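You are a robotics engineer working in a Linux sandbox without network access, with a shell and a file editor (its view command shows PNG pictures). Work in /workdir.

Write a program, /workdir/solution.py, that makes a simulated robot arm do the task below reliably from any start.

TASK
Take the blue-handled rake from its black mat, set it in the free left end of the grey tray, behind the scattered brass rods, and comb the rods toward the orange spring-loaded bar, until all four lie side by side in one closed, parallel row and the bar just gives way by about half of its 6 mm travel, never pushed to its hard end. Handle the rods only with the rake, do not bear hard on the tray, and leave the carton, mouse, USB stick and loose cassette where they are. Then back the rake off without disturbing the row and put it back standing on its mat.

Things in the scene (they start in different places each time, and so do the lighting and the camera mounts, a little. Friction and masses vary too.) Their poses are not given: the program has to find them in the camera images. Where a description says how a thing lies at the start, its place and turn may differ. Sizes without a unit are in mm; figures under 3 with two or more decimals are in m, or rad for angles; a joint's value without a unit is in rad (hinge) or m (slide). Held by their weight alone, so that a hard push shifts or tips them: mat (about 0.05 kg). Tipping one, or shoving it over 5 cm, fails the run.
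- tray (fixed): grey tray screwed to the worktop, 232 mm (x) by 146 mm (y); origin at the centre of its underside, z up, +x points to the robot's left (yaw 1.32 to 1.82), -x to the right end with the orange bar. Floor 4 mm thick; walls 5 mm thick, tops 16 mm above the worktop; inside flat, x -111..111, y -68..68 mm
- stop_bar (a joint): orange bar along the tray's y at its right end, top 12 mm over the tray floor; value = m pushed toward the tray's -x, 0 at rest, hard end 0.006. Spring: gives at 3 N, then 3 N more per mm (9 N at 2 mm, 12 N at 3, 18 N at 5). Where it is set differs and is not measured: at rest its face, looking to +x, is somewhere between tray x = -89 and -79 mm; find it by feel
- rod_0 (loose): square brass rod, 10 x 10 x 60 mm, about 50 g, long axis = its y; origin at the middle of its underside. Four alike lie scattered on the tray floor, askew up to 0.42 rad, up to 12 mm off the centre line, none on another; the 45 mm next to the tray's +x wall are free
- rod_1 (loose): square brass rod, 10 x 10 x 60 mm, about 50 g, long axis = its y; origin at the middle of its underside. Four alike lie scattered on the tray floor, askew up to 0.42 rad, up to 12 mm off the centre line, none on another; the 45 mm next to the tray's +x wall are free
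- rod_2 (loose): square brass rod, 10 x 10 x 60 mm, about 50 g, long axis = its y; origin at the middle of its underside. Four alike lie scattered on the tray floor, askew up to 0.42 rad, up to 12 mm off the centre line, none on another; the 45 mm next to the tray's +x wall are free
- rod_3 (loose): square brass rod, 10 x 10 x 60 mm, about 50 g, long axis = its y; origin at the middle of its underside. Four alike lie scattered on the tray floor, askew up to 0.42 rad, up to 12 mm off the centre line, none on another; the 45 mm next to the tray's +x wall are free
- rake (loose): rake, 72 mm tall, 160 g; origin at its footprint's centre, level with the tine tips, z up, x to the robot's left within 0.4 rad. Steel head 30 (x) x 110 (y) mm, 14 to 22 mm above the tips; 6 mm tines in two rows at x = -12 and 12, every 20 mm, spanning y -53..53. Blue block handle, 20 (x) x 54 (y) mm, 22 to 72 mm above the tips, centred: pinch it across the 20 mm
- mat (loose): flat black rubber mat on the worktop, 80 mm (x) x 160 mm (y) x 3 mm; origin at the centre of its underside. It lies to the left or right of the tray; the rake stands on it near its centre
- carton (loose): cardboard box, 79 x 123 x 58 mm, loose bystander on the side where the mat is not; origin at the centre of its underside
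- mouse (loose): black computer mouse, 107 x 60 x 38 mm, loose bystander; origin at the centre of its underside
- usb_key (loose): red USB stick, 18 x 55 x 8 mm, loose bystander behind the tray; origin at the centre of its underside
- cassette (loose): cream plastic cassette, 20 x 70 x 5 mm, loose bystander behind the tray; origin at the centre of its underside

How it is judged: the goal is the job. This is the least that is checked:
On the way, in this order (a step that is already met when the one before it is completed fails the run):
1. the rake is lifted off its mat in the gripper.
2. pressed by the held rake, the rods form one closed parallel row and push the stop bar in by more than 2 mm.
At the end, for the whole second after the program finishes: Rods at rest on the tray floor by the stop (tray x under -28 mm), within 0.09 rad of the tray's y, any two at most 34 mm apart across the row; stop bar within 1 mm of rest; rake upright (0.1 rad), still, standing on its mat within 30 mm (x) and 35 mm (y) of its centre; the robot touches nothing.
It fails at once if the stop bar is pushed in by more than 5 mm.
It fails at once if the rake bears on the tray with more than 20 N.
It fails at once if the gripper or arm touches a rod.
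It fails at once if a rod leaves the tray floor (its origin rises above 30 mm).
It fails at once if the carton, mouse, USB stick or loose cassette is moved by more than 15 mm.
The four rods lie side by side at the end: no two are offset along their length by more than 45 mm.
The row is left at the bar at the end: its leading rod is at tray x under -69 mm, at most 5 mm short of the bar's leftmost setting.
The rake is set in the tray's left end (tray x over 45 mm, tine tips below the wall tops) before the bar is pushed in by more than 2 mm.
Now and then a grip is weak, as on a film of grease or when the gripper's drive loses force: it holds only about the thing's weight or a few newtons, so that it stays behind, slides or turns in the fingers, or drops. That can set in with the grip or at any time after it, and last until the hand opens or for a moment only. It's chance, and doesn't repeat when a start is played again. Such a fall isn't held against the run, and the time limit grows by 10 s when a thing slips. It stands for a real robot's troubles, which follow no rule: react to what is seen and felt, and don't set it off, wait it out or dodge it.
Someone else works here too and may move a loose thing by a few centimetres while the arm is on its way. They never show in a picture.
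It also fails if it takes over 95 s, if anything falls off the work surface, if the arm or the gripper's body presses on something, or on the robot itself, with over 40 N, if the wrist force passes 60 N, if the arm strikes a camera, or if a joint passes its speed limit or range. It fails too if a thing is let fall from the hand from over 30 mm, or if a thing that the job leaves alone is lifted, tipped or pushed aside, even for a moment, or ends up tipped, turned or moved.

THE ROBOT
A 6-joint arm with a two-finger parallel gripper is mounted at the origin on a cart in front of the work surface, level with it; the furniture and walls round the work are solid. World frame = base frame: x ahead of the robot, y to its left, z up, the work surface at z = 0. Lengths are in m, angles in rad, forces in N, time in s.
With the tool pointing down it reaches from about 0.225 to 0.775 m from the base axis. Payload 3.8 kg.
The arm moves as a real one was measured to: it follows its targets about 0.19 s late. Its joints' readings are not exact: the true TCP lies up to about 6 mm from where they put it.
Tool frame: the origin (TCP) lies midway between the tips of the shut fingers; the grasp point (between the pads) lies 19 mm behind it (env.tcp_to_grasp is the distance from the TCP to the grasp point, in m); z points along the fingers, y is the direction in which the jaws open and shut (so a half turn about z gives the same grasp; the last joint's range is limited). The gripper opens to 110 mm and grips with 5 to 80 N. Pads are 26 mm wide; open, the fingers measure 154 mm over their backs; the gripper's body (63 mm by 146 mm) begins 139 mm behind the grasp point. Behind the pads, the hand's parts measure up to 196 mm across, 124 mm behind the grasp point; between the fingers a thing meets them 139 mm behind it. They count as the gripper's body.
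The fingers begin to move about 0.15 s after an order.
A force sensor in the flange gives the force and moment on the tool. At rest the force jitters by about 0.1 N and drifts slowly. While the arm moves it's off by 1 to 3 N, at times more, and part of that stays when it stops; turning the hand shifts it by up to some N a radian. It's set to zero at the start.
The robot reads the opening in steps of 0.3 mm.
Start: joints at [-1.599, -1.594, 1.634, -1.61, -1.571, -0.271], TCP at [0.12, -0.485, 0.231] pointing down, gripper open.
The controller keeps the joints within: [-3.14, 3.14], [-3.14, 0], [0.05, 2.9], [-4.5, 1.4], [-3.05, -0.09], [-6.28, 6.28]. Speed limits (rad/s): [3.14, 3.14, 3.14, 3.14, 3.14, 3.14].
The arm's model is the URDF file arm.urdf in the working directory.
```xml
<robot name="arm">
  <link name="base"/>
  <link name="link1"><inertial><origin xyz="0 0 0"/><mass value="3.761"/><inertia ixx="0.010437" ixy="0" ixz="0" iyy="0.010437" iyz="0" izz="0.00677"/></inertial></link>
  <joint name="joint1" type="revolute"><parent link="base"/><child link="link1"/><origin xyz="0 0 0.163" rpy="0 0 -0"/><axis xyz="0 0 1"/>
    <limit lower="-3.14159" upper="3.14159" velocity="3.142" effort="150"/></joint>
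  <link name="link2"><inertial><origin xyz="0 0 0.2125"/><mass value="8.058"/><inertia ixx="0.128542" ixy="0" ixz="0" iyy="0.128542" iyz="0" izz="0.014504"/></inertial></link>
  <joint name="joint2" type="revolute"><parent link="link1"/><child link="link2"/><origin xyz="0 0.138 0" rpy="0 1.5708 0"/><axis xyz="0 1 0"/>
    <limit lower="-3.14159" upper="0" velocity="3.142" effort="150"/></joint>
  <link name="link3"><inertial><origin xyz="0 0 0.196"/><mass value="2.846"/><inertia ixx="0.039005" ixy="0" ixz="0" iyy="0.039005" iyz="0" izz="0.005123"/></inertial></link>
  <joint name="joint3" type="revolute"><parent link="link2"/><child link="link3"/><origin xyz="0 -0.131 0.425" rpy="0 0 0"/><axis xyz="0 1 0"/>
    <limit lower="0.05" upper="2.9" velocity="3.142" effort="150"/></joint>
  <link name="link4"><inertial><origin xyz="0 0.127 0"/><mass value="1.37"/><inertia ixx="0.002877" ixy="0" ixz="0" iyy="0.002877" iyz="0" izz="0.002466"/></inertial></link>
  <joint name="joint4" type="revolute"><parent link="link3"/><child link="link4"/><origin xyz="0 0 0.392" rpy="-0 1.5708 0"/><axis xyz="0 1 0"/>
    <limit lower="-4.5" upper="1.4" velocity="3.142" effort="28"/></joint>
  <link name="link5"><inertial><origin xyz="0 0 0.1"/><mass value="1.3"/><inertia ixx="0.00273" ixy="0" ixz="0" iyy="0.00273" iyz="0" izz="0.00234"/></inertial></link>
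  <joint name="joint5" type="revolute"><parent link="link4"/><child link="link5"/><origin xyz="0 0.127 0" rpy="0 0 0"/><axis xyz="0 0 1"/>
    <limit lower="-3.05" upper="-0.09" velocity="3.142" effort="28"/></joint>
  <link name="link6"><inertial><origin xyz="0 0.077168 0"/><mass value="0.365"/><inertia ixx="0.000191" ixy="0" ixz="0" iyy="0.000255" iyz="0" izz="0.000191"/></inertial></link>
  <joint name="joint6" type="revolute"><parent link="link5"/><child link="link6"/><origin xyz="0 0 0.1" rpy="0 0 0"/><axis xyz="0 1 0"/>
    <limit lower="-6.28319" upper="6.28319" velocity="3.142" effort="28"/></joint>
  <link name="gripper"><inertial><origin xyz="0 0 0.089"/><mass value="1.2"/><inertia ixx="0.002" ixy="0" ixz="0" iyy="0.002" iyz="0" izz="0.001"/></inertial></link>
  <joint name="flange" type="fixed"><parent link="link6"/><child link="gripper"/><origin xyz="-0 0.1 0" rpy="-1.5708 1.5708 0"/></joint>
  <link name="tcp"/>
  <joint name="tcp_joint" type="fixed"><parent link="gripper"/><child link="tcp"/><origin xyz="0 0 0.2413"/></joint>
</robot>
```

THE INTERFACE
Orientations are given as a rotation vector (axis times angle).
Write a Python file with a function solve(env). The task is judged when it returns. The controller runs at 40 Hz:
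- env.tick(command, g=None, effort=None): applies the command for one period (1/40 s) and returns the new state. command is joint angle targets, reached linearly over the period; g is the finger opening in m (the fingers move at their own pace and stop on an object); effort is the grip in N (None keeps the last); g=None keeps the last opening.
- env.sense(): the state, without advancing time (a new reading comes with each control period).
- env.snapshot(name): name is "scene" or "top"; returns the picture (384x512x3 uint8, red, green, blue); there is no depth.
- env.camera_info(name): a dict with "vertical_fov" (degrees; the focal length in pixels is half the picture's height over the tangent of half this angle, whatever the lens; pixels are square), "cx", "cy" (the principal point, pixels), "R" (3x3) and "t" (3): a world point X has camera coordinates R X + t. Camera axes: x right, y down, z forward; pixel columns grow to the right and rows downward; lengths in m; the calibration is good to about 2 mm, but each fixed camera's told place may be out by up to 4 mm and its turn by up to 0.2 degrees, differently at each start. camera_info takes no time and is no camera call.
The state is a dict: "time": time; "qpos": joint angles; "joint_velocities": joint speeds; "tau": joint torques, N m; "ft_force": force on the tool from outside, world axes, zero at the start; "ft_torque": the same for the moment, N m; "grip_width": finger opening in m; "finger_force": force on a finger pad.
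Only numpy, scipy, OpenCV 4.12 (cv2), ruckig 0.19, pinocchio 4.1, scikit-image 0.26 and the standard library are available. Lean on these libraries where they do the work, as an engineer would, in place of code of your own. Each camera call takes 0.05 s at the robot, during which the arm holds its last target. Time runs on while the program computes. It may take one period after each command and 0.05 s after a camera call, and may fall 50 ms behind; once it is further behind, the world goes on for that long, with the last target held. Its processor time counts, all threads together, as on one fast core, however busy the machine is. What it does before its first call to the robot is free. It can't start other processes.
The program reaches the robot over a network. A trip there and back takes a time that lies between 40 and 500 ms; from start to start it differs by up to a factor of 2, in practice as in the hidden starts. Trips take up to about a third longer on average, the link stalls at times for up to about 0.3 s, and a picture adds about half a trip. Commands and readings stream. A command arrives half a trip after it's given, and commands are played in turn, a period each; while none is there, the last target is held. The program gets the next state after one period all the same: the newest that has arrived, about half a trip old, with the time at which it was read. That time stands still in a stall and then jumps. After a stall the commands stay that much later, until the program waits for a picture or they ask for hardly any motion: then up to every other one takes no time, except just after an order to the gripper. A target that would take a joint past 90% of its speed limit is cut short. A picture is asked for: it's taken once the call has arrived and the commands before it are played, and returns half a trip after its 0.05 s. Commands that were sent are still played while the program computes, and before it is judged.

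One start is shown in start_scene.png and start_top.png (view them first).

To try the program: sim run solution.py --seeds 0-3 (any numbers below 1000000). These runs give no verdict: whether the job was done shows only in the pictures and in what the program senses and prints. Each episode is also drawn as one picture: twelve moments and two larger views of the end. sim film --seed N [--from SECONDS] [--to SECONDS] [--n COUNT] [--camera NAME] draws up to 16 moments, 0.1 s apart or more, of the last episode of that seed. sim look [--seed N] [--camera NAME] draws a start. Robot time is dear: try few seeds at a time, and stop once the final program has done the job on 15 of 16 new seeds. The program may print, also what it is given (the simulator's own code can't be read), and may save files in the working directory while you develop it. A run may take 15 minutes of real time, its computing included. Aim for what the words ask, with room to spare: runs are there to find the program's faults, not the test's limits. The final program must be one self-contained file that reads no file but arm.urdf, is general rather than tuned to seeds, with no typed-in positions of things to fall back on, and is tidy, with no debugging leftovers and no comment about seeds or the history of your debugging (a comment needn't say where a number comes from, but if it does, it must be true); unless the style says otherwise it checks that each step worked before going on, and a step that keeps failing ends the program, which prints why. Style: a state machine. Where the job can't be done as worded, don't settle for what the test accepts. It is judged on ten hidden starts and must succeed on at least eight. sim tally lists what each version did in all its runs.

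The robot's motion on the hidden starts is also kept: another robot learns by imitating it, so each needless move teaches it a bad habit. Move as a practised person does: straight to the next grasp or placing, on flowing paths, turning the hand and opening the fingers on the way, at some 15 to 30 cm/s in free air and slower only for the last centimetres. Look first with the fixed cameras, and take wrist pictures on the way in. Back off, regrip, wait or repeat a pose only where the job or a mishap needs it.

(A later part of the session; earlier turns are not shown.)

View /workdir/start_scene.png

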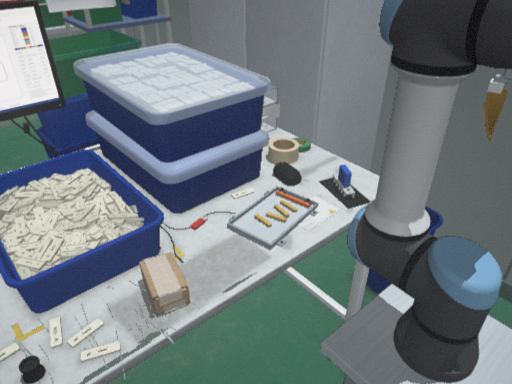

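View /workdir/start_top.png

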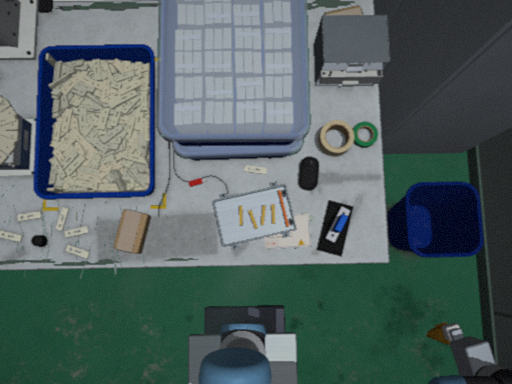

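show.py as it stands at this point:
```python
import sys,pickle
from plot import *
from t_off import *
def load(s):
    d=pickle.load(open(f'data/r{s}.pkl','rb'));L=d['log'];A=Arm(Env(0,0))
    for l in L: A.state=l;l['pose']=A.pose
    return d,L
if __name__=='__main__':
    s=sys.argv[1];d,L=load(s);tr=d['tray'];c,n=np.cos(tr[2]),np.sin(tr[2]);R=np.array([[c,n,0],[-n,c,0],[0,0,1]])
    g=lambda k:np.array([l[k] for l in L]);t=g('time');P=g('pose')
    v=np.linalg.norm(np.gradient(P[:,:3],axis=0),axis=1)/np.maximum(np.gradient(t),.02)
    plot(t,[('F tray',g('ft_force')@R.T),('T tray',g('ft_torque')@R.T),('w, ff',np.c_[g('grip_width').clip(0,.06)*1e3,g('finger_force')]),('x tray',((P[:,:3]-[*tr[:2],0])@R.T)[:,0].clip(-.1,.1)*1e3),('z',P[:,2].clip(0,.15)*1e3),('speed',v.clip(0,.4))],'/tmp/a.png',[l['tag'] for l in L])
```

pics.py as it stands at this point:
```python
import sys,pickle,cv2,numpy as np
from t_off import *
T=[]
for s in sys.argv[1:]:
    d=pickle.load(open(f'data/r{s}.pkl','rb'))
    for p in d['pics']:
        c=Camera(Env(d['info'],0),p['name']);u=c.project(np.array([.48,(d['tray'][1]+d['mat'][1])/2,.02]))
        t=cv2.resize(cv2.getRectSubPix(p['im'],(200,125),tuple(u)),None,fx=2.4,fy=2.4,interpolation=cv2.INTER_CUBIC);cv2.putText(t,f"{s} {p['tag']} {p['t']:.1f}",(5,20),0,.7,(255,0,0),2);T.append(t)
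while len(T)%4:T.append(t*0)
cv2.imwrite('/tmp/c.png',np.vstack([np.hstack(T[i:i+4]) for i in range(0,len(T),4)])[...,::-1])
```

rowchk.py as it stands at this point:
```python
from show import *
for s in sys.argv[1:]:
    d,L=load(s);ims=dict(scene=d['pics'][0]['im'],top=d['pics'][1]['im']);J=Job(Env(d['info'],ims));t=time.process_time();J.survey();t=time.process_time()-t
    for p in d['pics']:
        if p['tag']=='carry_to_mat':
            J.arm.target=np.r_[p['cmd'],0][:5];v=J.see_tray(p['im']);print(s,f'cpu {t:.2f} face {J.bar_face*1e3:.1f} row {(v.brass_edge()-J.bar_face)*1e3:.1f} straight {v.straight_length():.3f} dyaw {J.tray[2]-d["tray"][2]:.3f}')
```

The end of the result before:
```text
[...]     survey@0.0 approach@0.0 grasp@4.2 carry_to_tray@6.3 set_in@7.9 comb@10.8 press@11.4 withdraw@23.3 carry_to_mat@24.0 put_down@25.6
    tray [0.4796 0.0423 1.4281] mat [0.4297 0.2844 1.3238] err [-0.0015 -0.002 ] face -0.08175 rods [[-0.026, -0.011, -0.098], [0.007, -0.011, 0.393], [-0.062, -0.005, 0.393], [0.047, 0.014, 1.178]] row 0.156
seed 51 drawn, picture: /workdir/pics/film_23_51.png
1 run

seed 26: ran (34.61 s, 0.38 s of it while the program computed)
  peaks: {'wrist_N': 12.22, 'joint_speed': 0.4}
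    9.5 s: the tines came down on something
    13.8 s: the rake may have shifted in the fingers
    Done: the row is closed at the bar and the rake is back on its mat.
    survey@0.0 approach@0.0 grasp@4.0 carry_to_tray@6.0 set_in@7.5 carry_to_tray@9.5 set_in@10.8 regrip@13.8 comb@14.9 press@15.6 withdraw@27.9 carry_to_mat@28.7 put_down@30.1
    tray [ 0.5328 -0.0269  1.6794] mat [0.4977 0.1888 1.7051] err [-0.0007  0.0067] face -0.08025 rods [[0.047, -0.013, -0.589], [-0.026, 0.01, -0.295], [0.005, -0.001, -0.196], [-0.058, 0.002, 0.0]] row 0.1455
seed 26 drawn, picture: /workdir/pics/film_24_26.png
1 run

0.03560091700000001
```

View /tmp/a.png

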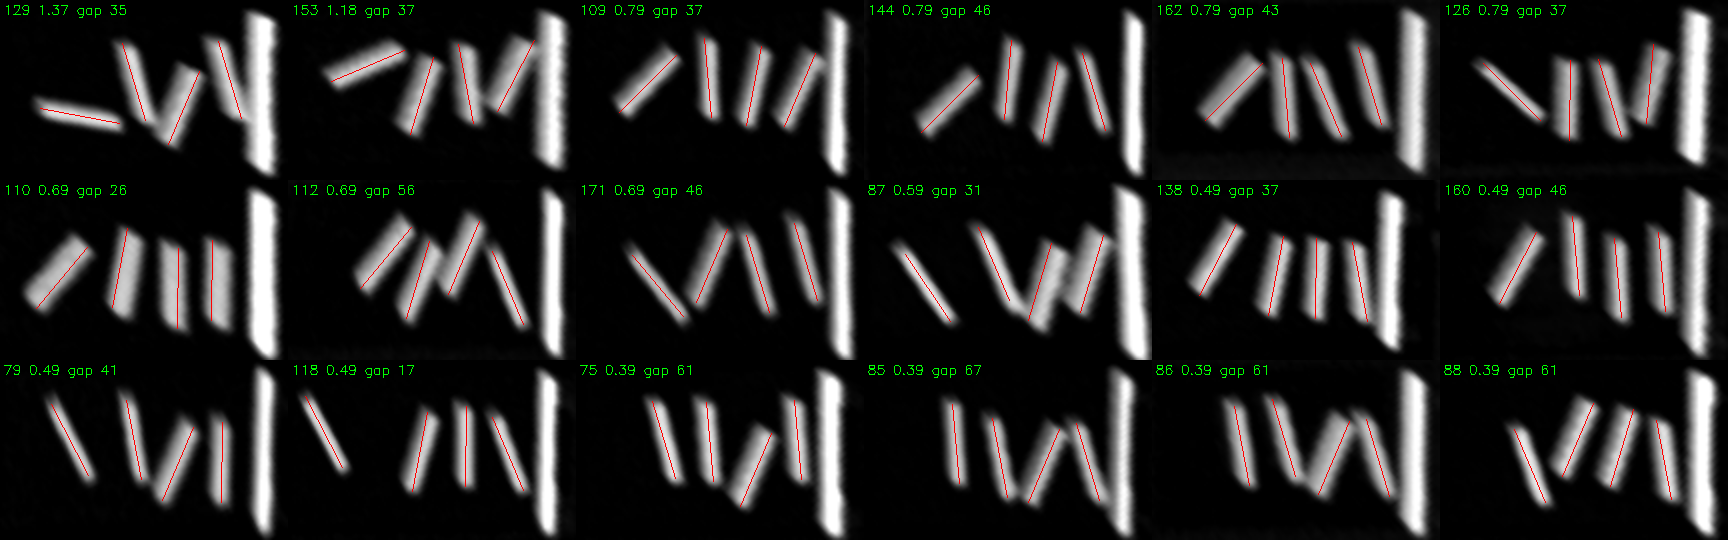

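```bash
cd /workdir; python3 show.py 51; cp /tmp/a.png /tmp/b.png; python3 show.py 26; python3 pics.py 26 51; python3 rowchk.py 26 51
```

View /tmp/a.png

View /tmp/b.png

View /tmp/c.png

```text
26 cpu 0.29 face -80.2 row 37.5 straight 0.060 dyaw 0.000
51 cpu 0.26 face -81.8 row 39.0 straight 0.063 dyaw 0.000
```

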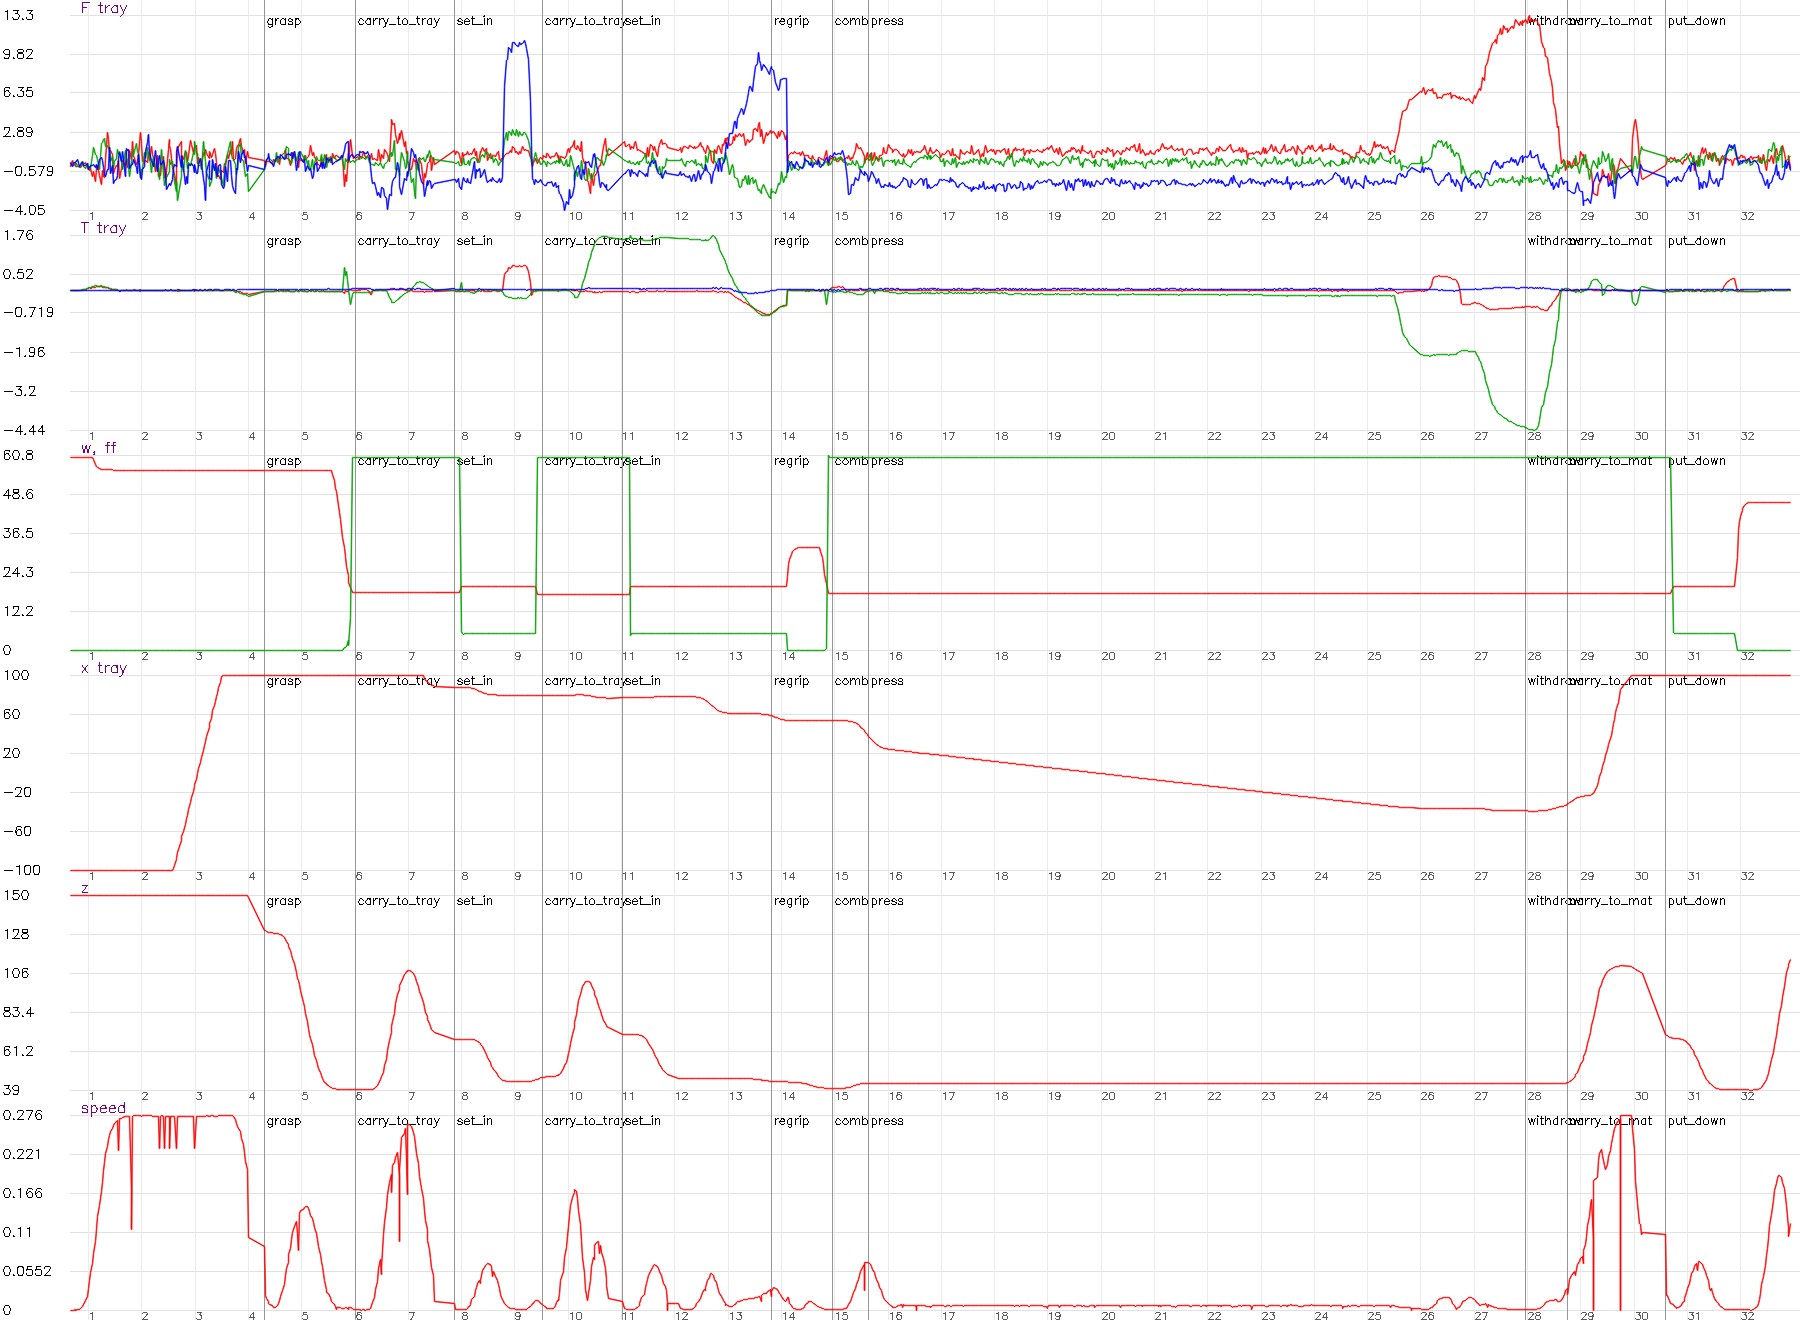

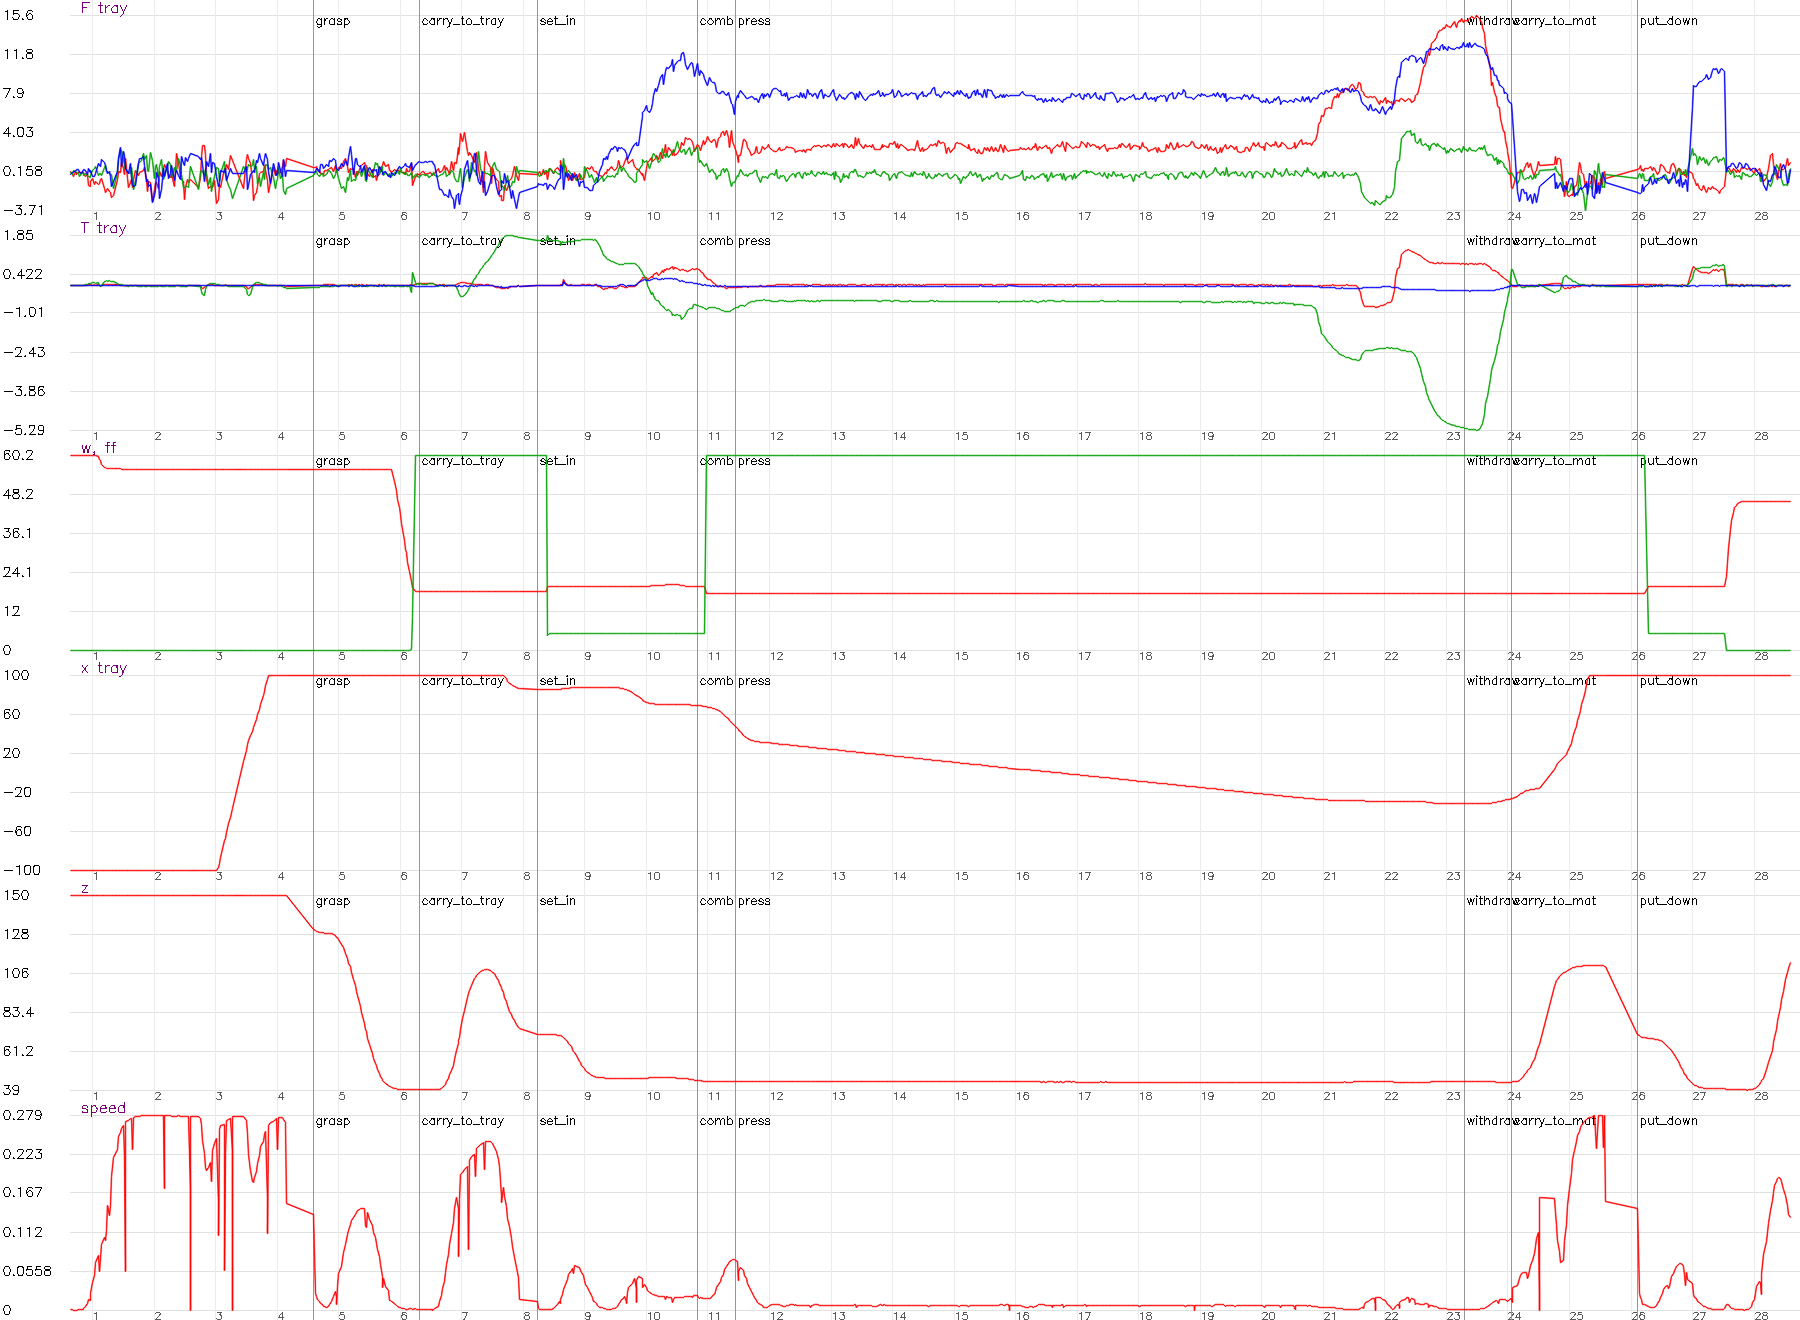

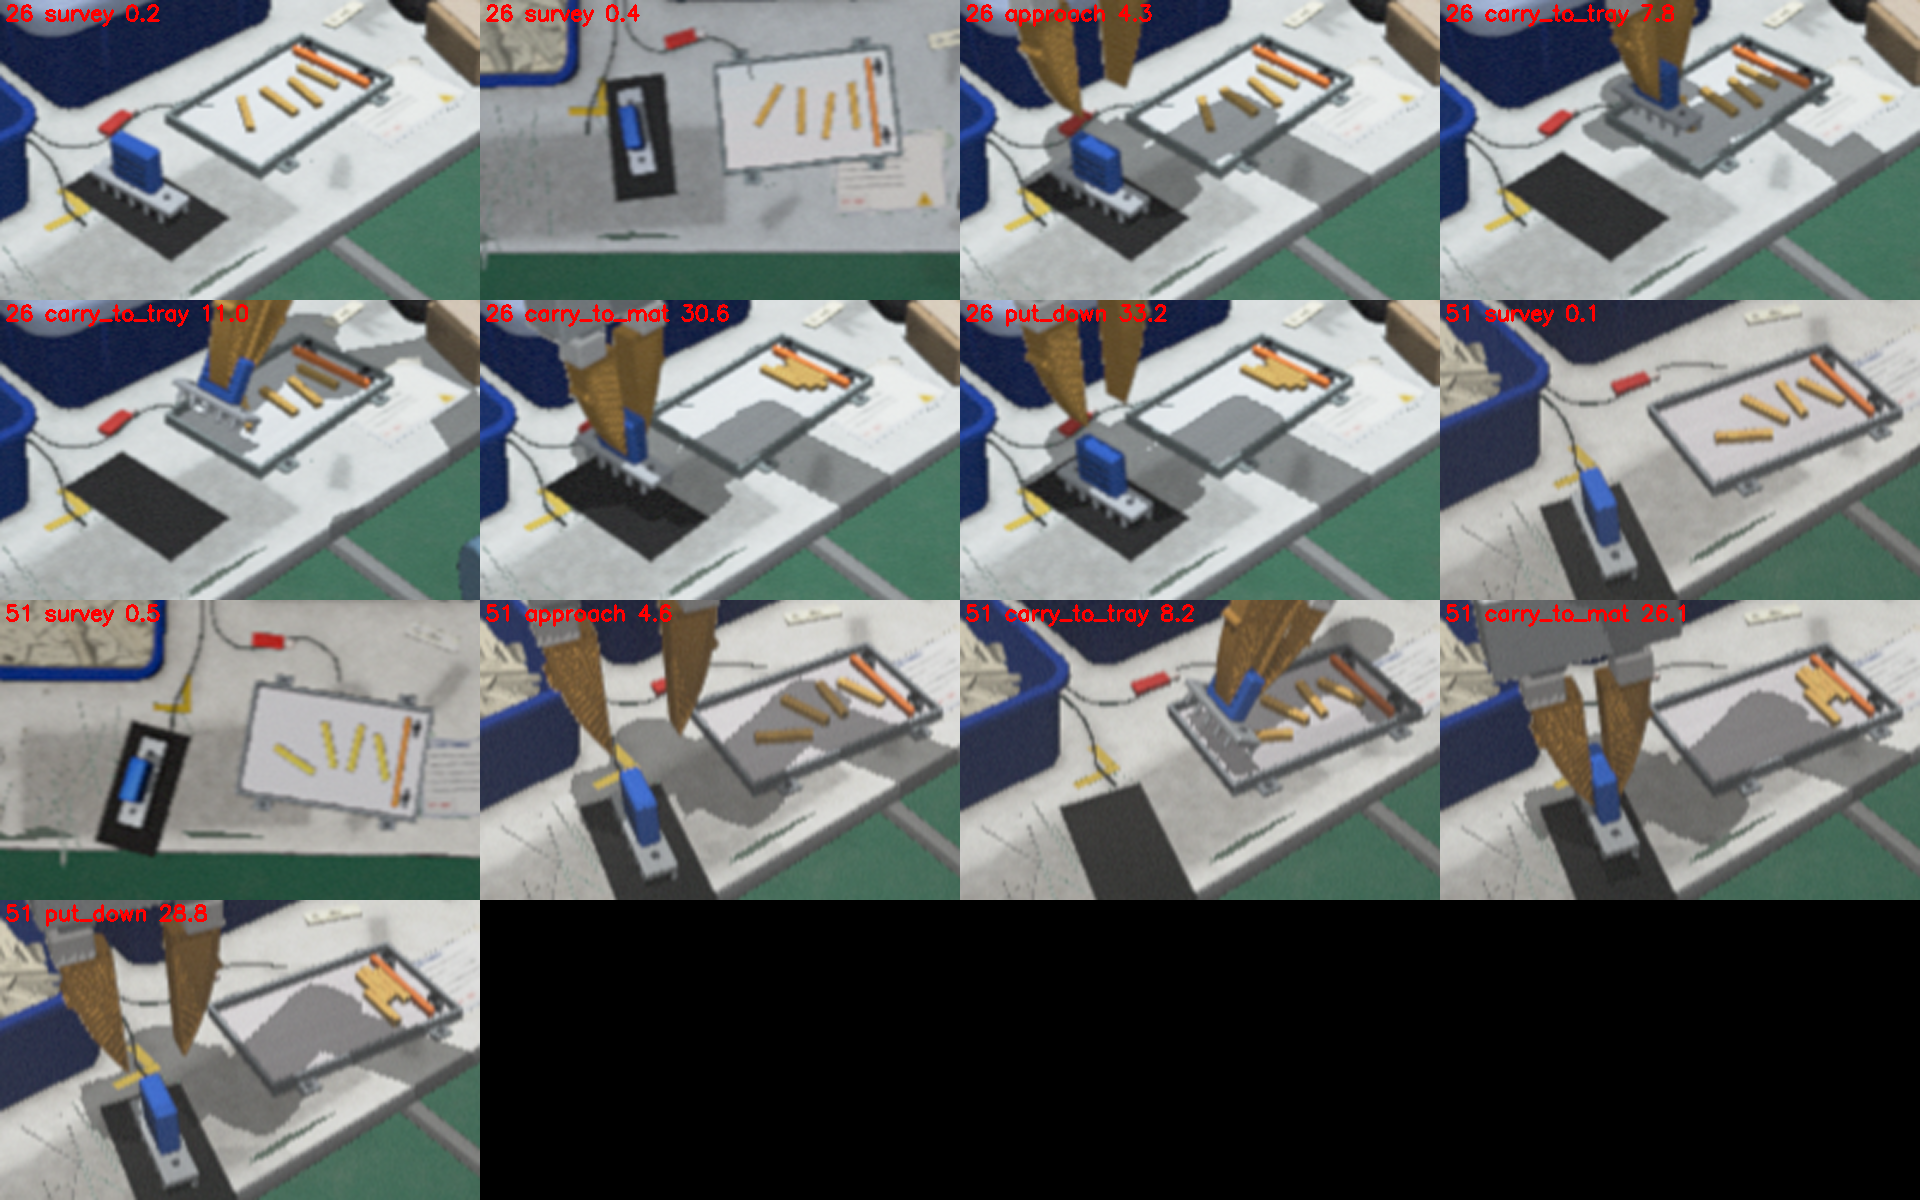

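```bash
cd /workdir; python3 - <<'E'
from show import *
for s,a,b in((26,5.75,6.6),(26,7.85,8.2),(51,8.25,8.9),(7,7.9,8.2)):
    d,L=load(s);print(s)
    for l in L:
        if a<l['time']<b: print(f"{l['time']:.3f} z {l['pose'][2]*1e3:.1f} w {l['grip_width']*1e3:.1f} ff {l['finger_force']:.1f}",l['ft_force'].round(1),l['ft_torque'].round(2))
E
```

```text
26
5.767 z 39.1 w 35.1 ff 0.0 [-0.4  0.8  0.7] [ 0.03 -0.03  0.04]
5.792 z 39.1 w 31.9 ff 0.7 [ 0.7 -1.9  1.3] [-0.73 -0.17  0.02]
5.817 z 39.1 w 29.1 ff 0.9 [-0.4 -0.9  1.7] [-0.48 -0.07  0.02]
5.842 z 39.2 w 25.9 ff 1.0 [-0.1 -1.5  2. ] [-0.59 -0.11  0.03]
5.867 z 39.2 w 23.1 ff 2.9 [-0.7  0.9  2. ] [-0.04 -0.05  0.02]
5.883 z 39.2 w 21.1 ff 1.4 [-0.5  0.1  0.3] [-0.02  0.01  0.02]
5.908 z 39.1 w 19.4 ff 10.2 [-0.4  2.2  0.8] [0.44 0.06 0.04]
5.942 z 39.1 w 18.0 ff 60.0 [-0.4  0.8  0.9] [0.13 0.02 0.06]
5.967 z 39.1 w 18.0 ff 60.0 [-0.5  0.5  0.7] [0.08 0.01 0.05]
5.983 z 39.1 w 18.0 ff 60.0 [-0.2  0.6  0.7] [0.08 0.01 0.06]
6.008 z 39.1 w 18.0 ff 60.0 [-0.4  0.5  0.8] [0.07 0.01 0.06]
6.050 z 39.1 w 18.0 ff 60.0 [-0.5  0.7  0.9] [0.07 0.02 0.06]
6.075 z 39.1 w 18.0 ff 60.0 [-0.6  0.4  0.8] [0.06 0.02 0.06]
6.092 z 39.1 w 18.0 ff 60.0 [-0.8  0.7  1.1] [0.08 0.02 0.06]
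6.117 z 39.1 w 18.0 ff 60.0 [-0.6  0.6  1. ] [0.07 0.03 0.06]
6.142 z 39.1 w 18.0 ff 60.0 [-0.7  0.8  1.1] [0.06 0.03 0.07]
6.167 z 39.1 w 18.0 ff 60.0 [-0.8  1.   1.1] [0.07 0.03 0.06]
6.192 z 39.1 w 18.0 ff 60.0 [-0.5  0.6  1. ] [0.05 0.03 0.06]
6.217 z 39.1 w 18.0 ff 60.0 [-0.7  0.5  1. ] [0.06 0.02 0.07]
6.242 z 39.1 w 18.0 ff 60.0 [-0.9  0.6  1.1] [0.05 0.02 0.06]
6.267 z 39.1 w 18.0 ff 60.0 [-0.2  0.5  0.7] [ 0.08 -0.03  0.06]
6.292 z 39.1 w 18.0 ff 60.0 [-0.2  0.6 -0.2] [ 0.08 -0.12  0.06]
6.308 z 39.2 w 18.0 ff 60.0 [-0.1  0.9 -1.1] [ 0.06 -0.13  0.03]
6.333 z 39.3 w 18.0 ff 60.0 [-0.1  0.4 -1.7] [ 0.01 -0.01  0.03]
6.358 z 39.7 w 18.0 ff 60.0 [ 0.1  0.6 -1.6] [ 0.02 -0.    0.01]
6.383 z 40.2 w 18.0 ff 60.0 [-0.2  0.4 -2. ] [ 0.02 -0.    0.02]
6.417 z 41.3 w 18.0 ff 60.0 [-0.   0.4 -2.7] [0.01 0.   0.03]
6.442 z 42.6 w 18.0 ff 60.0 [-0.   1.3 -2.5] [0.02 0.01 0.03]
6.475 z 44.7 w 18.0 ff 60.0 [-0.2  0.2 -2.9] [-0.    0.02  0.02]
6.500 z 46.8 w 18.0 ff 60.0 [ 0.   0.9 -2. ] [-0.   -0.01  0.03]
6.500 z 46.8 w 18.0 ff 60.0 [ 0.   0.9 -2. ] [-0.   -0.01  0.03]
6.525 z 49.2 w 18.0 ff 60.0 [ 0.3  0.5 -2.1] [0.01 0.01 0.03]
6.558 z 53.0 w 18.0 ff 60.0 [-0.2  1.3 -2.8] [-0.    0.    0.03]
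6.583 z 56.4 w 18.0 ff 60.0 [-0.3  1.  -3. ] [-0.    0.01  0.02]
26
7.867 z 67.9 w 18.0 ff 60.0 [-0.3  1.2 -1.3] [ 0.02 -0.02  0.05]
7.883 z 67.9 w 18.0 ff 60.0 [-0.2  0.9 -1.3] [ 0.   -0.02  0.04]
7.908 z 67.9 w 18.0 ff 60.0 [-0.2  1.2 -1.6] [ 0.02 -0.02  0.03]
7.933 z 67.9 w 18.0 ff 60.0 [-0.4  1.  -1.2] [ 0.02 -0.02  0.03]
7.958 z 67.9 w 18.0 ff 60.0 [-0.   0.8 -2. ] [ 0.02 -0.02  0.04]
7.992 z 67.9 w 19.7 ff 5.9 [ 0.1  0.1 -2.2] [-0.24 -0.07  0.03]
8.017 z 67.9 w 19.7 ff 5.0 [-0.2  1.  -1.5] [ 0.05 -0.    0.03]
8.033 z 67.9 w 19.7 ff 5.0 [-0.7  0.7 -1.2] [ 0.03 -0.03  0.03]
8.058 z 67.9 w 19.7 ff 5.0 [-0.1  0.9 -1.4] [ 0.03 -0.02  0.04]
8.092 z 67.9 w 19.7 ff 5.0 [-0.1  0.9 -1.6] [ 0.04 -0.01  0.03]
8.108 z 67.9 w 19.7 ff 5.0 [-0.2  1.1 -1.3] [ 0.05 -0.01  0.04]
8.125 z 67.9 w 19.7 ff 5.0 [-0.5  0.8 -1.6] [ 0.03 -0.    0.04]
8.150 z 67.9 w 19.7 ff 5.0 [-0.   0.9 -1.6] [0.05 0.01 0.04]
8.158 z 67.9 w 19.7 ff 5.0 [-0.5  1.  -1.7] [ 0.06 -0.01  0.04]
8.183 z 67.8 w 19.7 ff 5.0 [-0.6  0.8 -1.2] [ 0.07 -0.    0.04]
51
8.267 z 70.5 w 18.0 ff 60.0 [ 0.4  0.1 -1.2] [-1.64  0.24  0.01]
8.300 z 70.5 w 18.0 ff 60.0 [ 0.1 -0.3 -1.1] [-1.63  0.24 -0.01]
8.325 z 70.5 w 18.0 ff 60.0 [ 0.1  0.3 -1.3] [-1.63  0.24 -0.  ]
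8.350 z 70.5 w 18.0 ff 60.0 [-0.1 -0.2 -1.1] [-1.64  0.24 -0.  ]
8.375 z 70.5 w 18.0 ff 60.0 [-0.2  0.1 -1.1] [-1.62  0.24  0.  ]
8.400 z 70.4 w 19.7 ff 4.5 [-0.1 -0.7 -1.7] [-1.81  0.27  0.01]
8.425 z 70.4 w 19.7 ff 5.0 [-0.3  0.5 -1.2] [-1.62  0.24  0.  ]
8.458 z 70.4 w 19.7 ff 5.0 [-0.3  0.3 -1.3] [-1.64  0.24  0.01]
8.483 z 70.4 w 19.7 ff 5.0 [ 0.1 -0.1 -1.5] [-1.63  0.25 -0.  ]
8.500 z 70.4 w 19.7 ff 5.0 [-0.1  0.1 -1.7] [-1.64  0.24  0.01]
8.525 z 70.4 w 19.7 ff 5.0 [-0.   0.3 -1.4] [-1.63  0.23  0.01]
8.558 z 70.2 w 19.7 ff 5.0 [ 0.2  0.5 -0.9] [-1.62  0.24  0.01]
8.583 z 70.1 w 19.7 ff 5.0 [ 0.2  0.2 -0.6] [-1.6   0.23  0.  ]
8.600 z 69.9 w 19.7 ff 5.0 [ 0.   0.1 -0.6] [-1.6   0.23 -0.01]
8.608 z 69.7 w 19.7 ff 5.0 [-0.1  1.2  0.7] [-1.44  0.23  0.02]
8.633 z 69.3 w 19.7 ff 5.0 [-0.3  0.   0.5] [-1.61  0.23  0.01]
8.658 z 68.7 w 19.7 ff 5.0 [-1.3  1.  -1.7] [-1.53  0.45  0.13]
8.683 z 67.9 w 19.7 ff 5.0 [0.5 0.7 0. ] [-1.56  0.3   0.04]
8.717 z 66.6 w 19.7 ff 5.0 [-0.1 -0.2 -0.5] [-1.58  0.25  0.01]
8.742 z 65.4 w 19.7 ff 5.0 [-0.4 -0.7 -0.1] [-1.58  0.24 -0.01]
8.775 z 63.6 w 19.7 ff 5.0 [ 0.2 -0.2 -0.7] [-1.58  0.26  0.01]
8.800 z 62.2 w 19.7 ff 5.0 [ 0.1 -0.8 -0.1] [-1.59  0.24 -0.01]
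8.817 z 61.1 w 19.7 ff 5.0 [ 0.2 -0.6 -0.5] [-1.6   0.24  0.  ]
8.833 z 60.1 w 19.7 ff 5.0 [ 0.4 -0.1 -0.4] [-1.62  0.23 -0.  ]
8.858 z 58.5 w 19.7 ff 5.0 [ 0.7 -0.9 -0.1] [-1.62  0.24  0.01]
7
8.050 z 72.0 w 18.0 ff 60.0 [-2.6  1.4 -1. ] [ 0.04  0.04 -0.04]
8.067 z 72.0 w 18.0 ff 60.0 [-2.4  1.4 -1.4] [ 0.03  0.05 -0.03]
8.092 z 72.0 w 18.0 ff 60.0 [-2.5  1.2 -1.6] [ 0.03  0.05 -0.03]
8.117 z 71.9 w 18.0 ff 60.0 [-2.7  1.5 -1.5] [ 0.04  0.05 -0.04]
8.150 z 71.9 w 18.0 ff 60.0 [-2.7  1.6 -1.6] [ 0.04  0.04 -0.03]
8.175 z 71.9 w 18.0 ff 60.0 [-2.4  1.4 -1.5] [ 0.04  0.05 -0.03]
```

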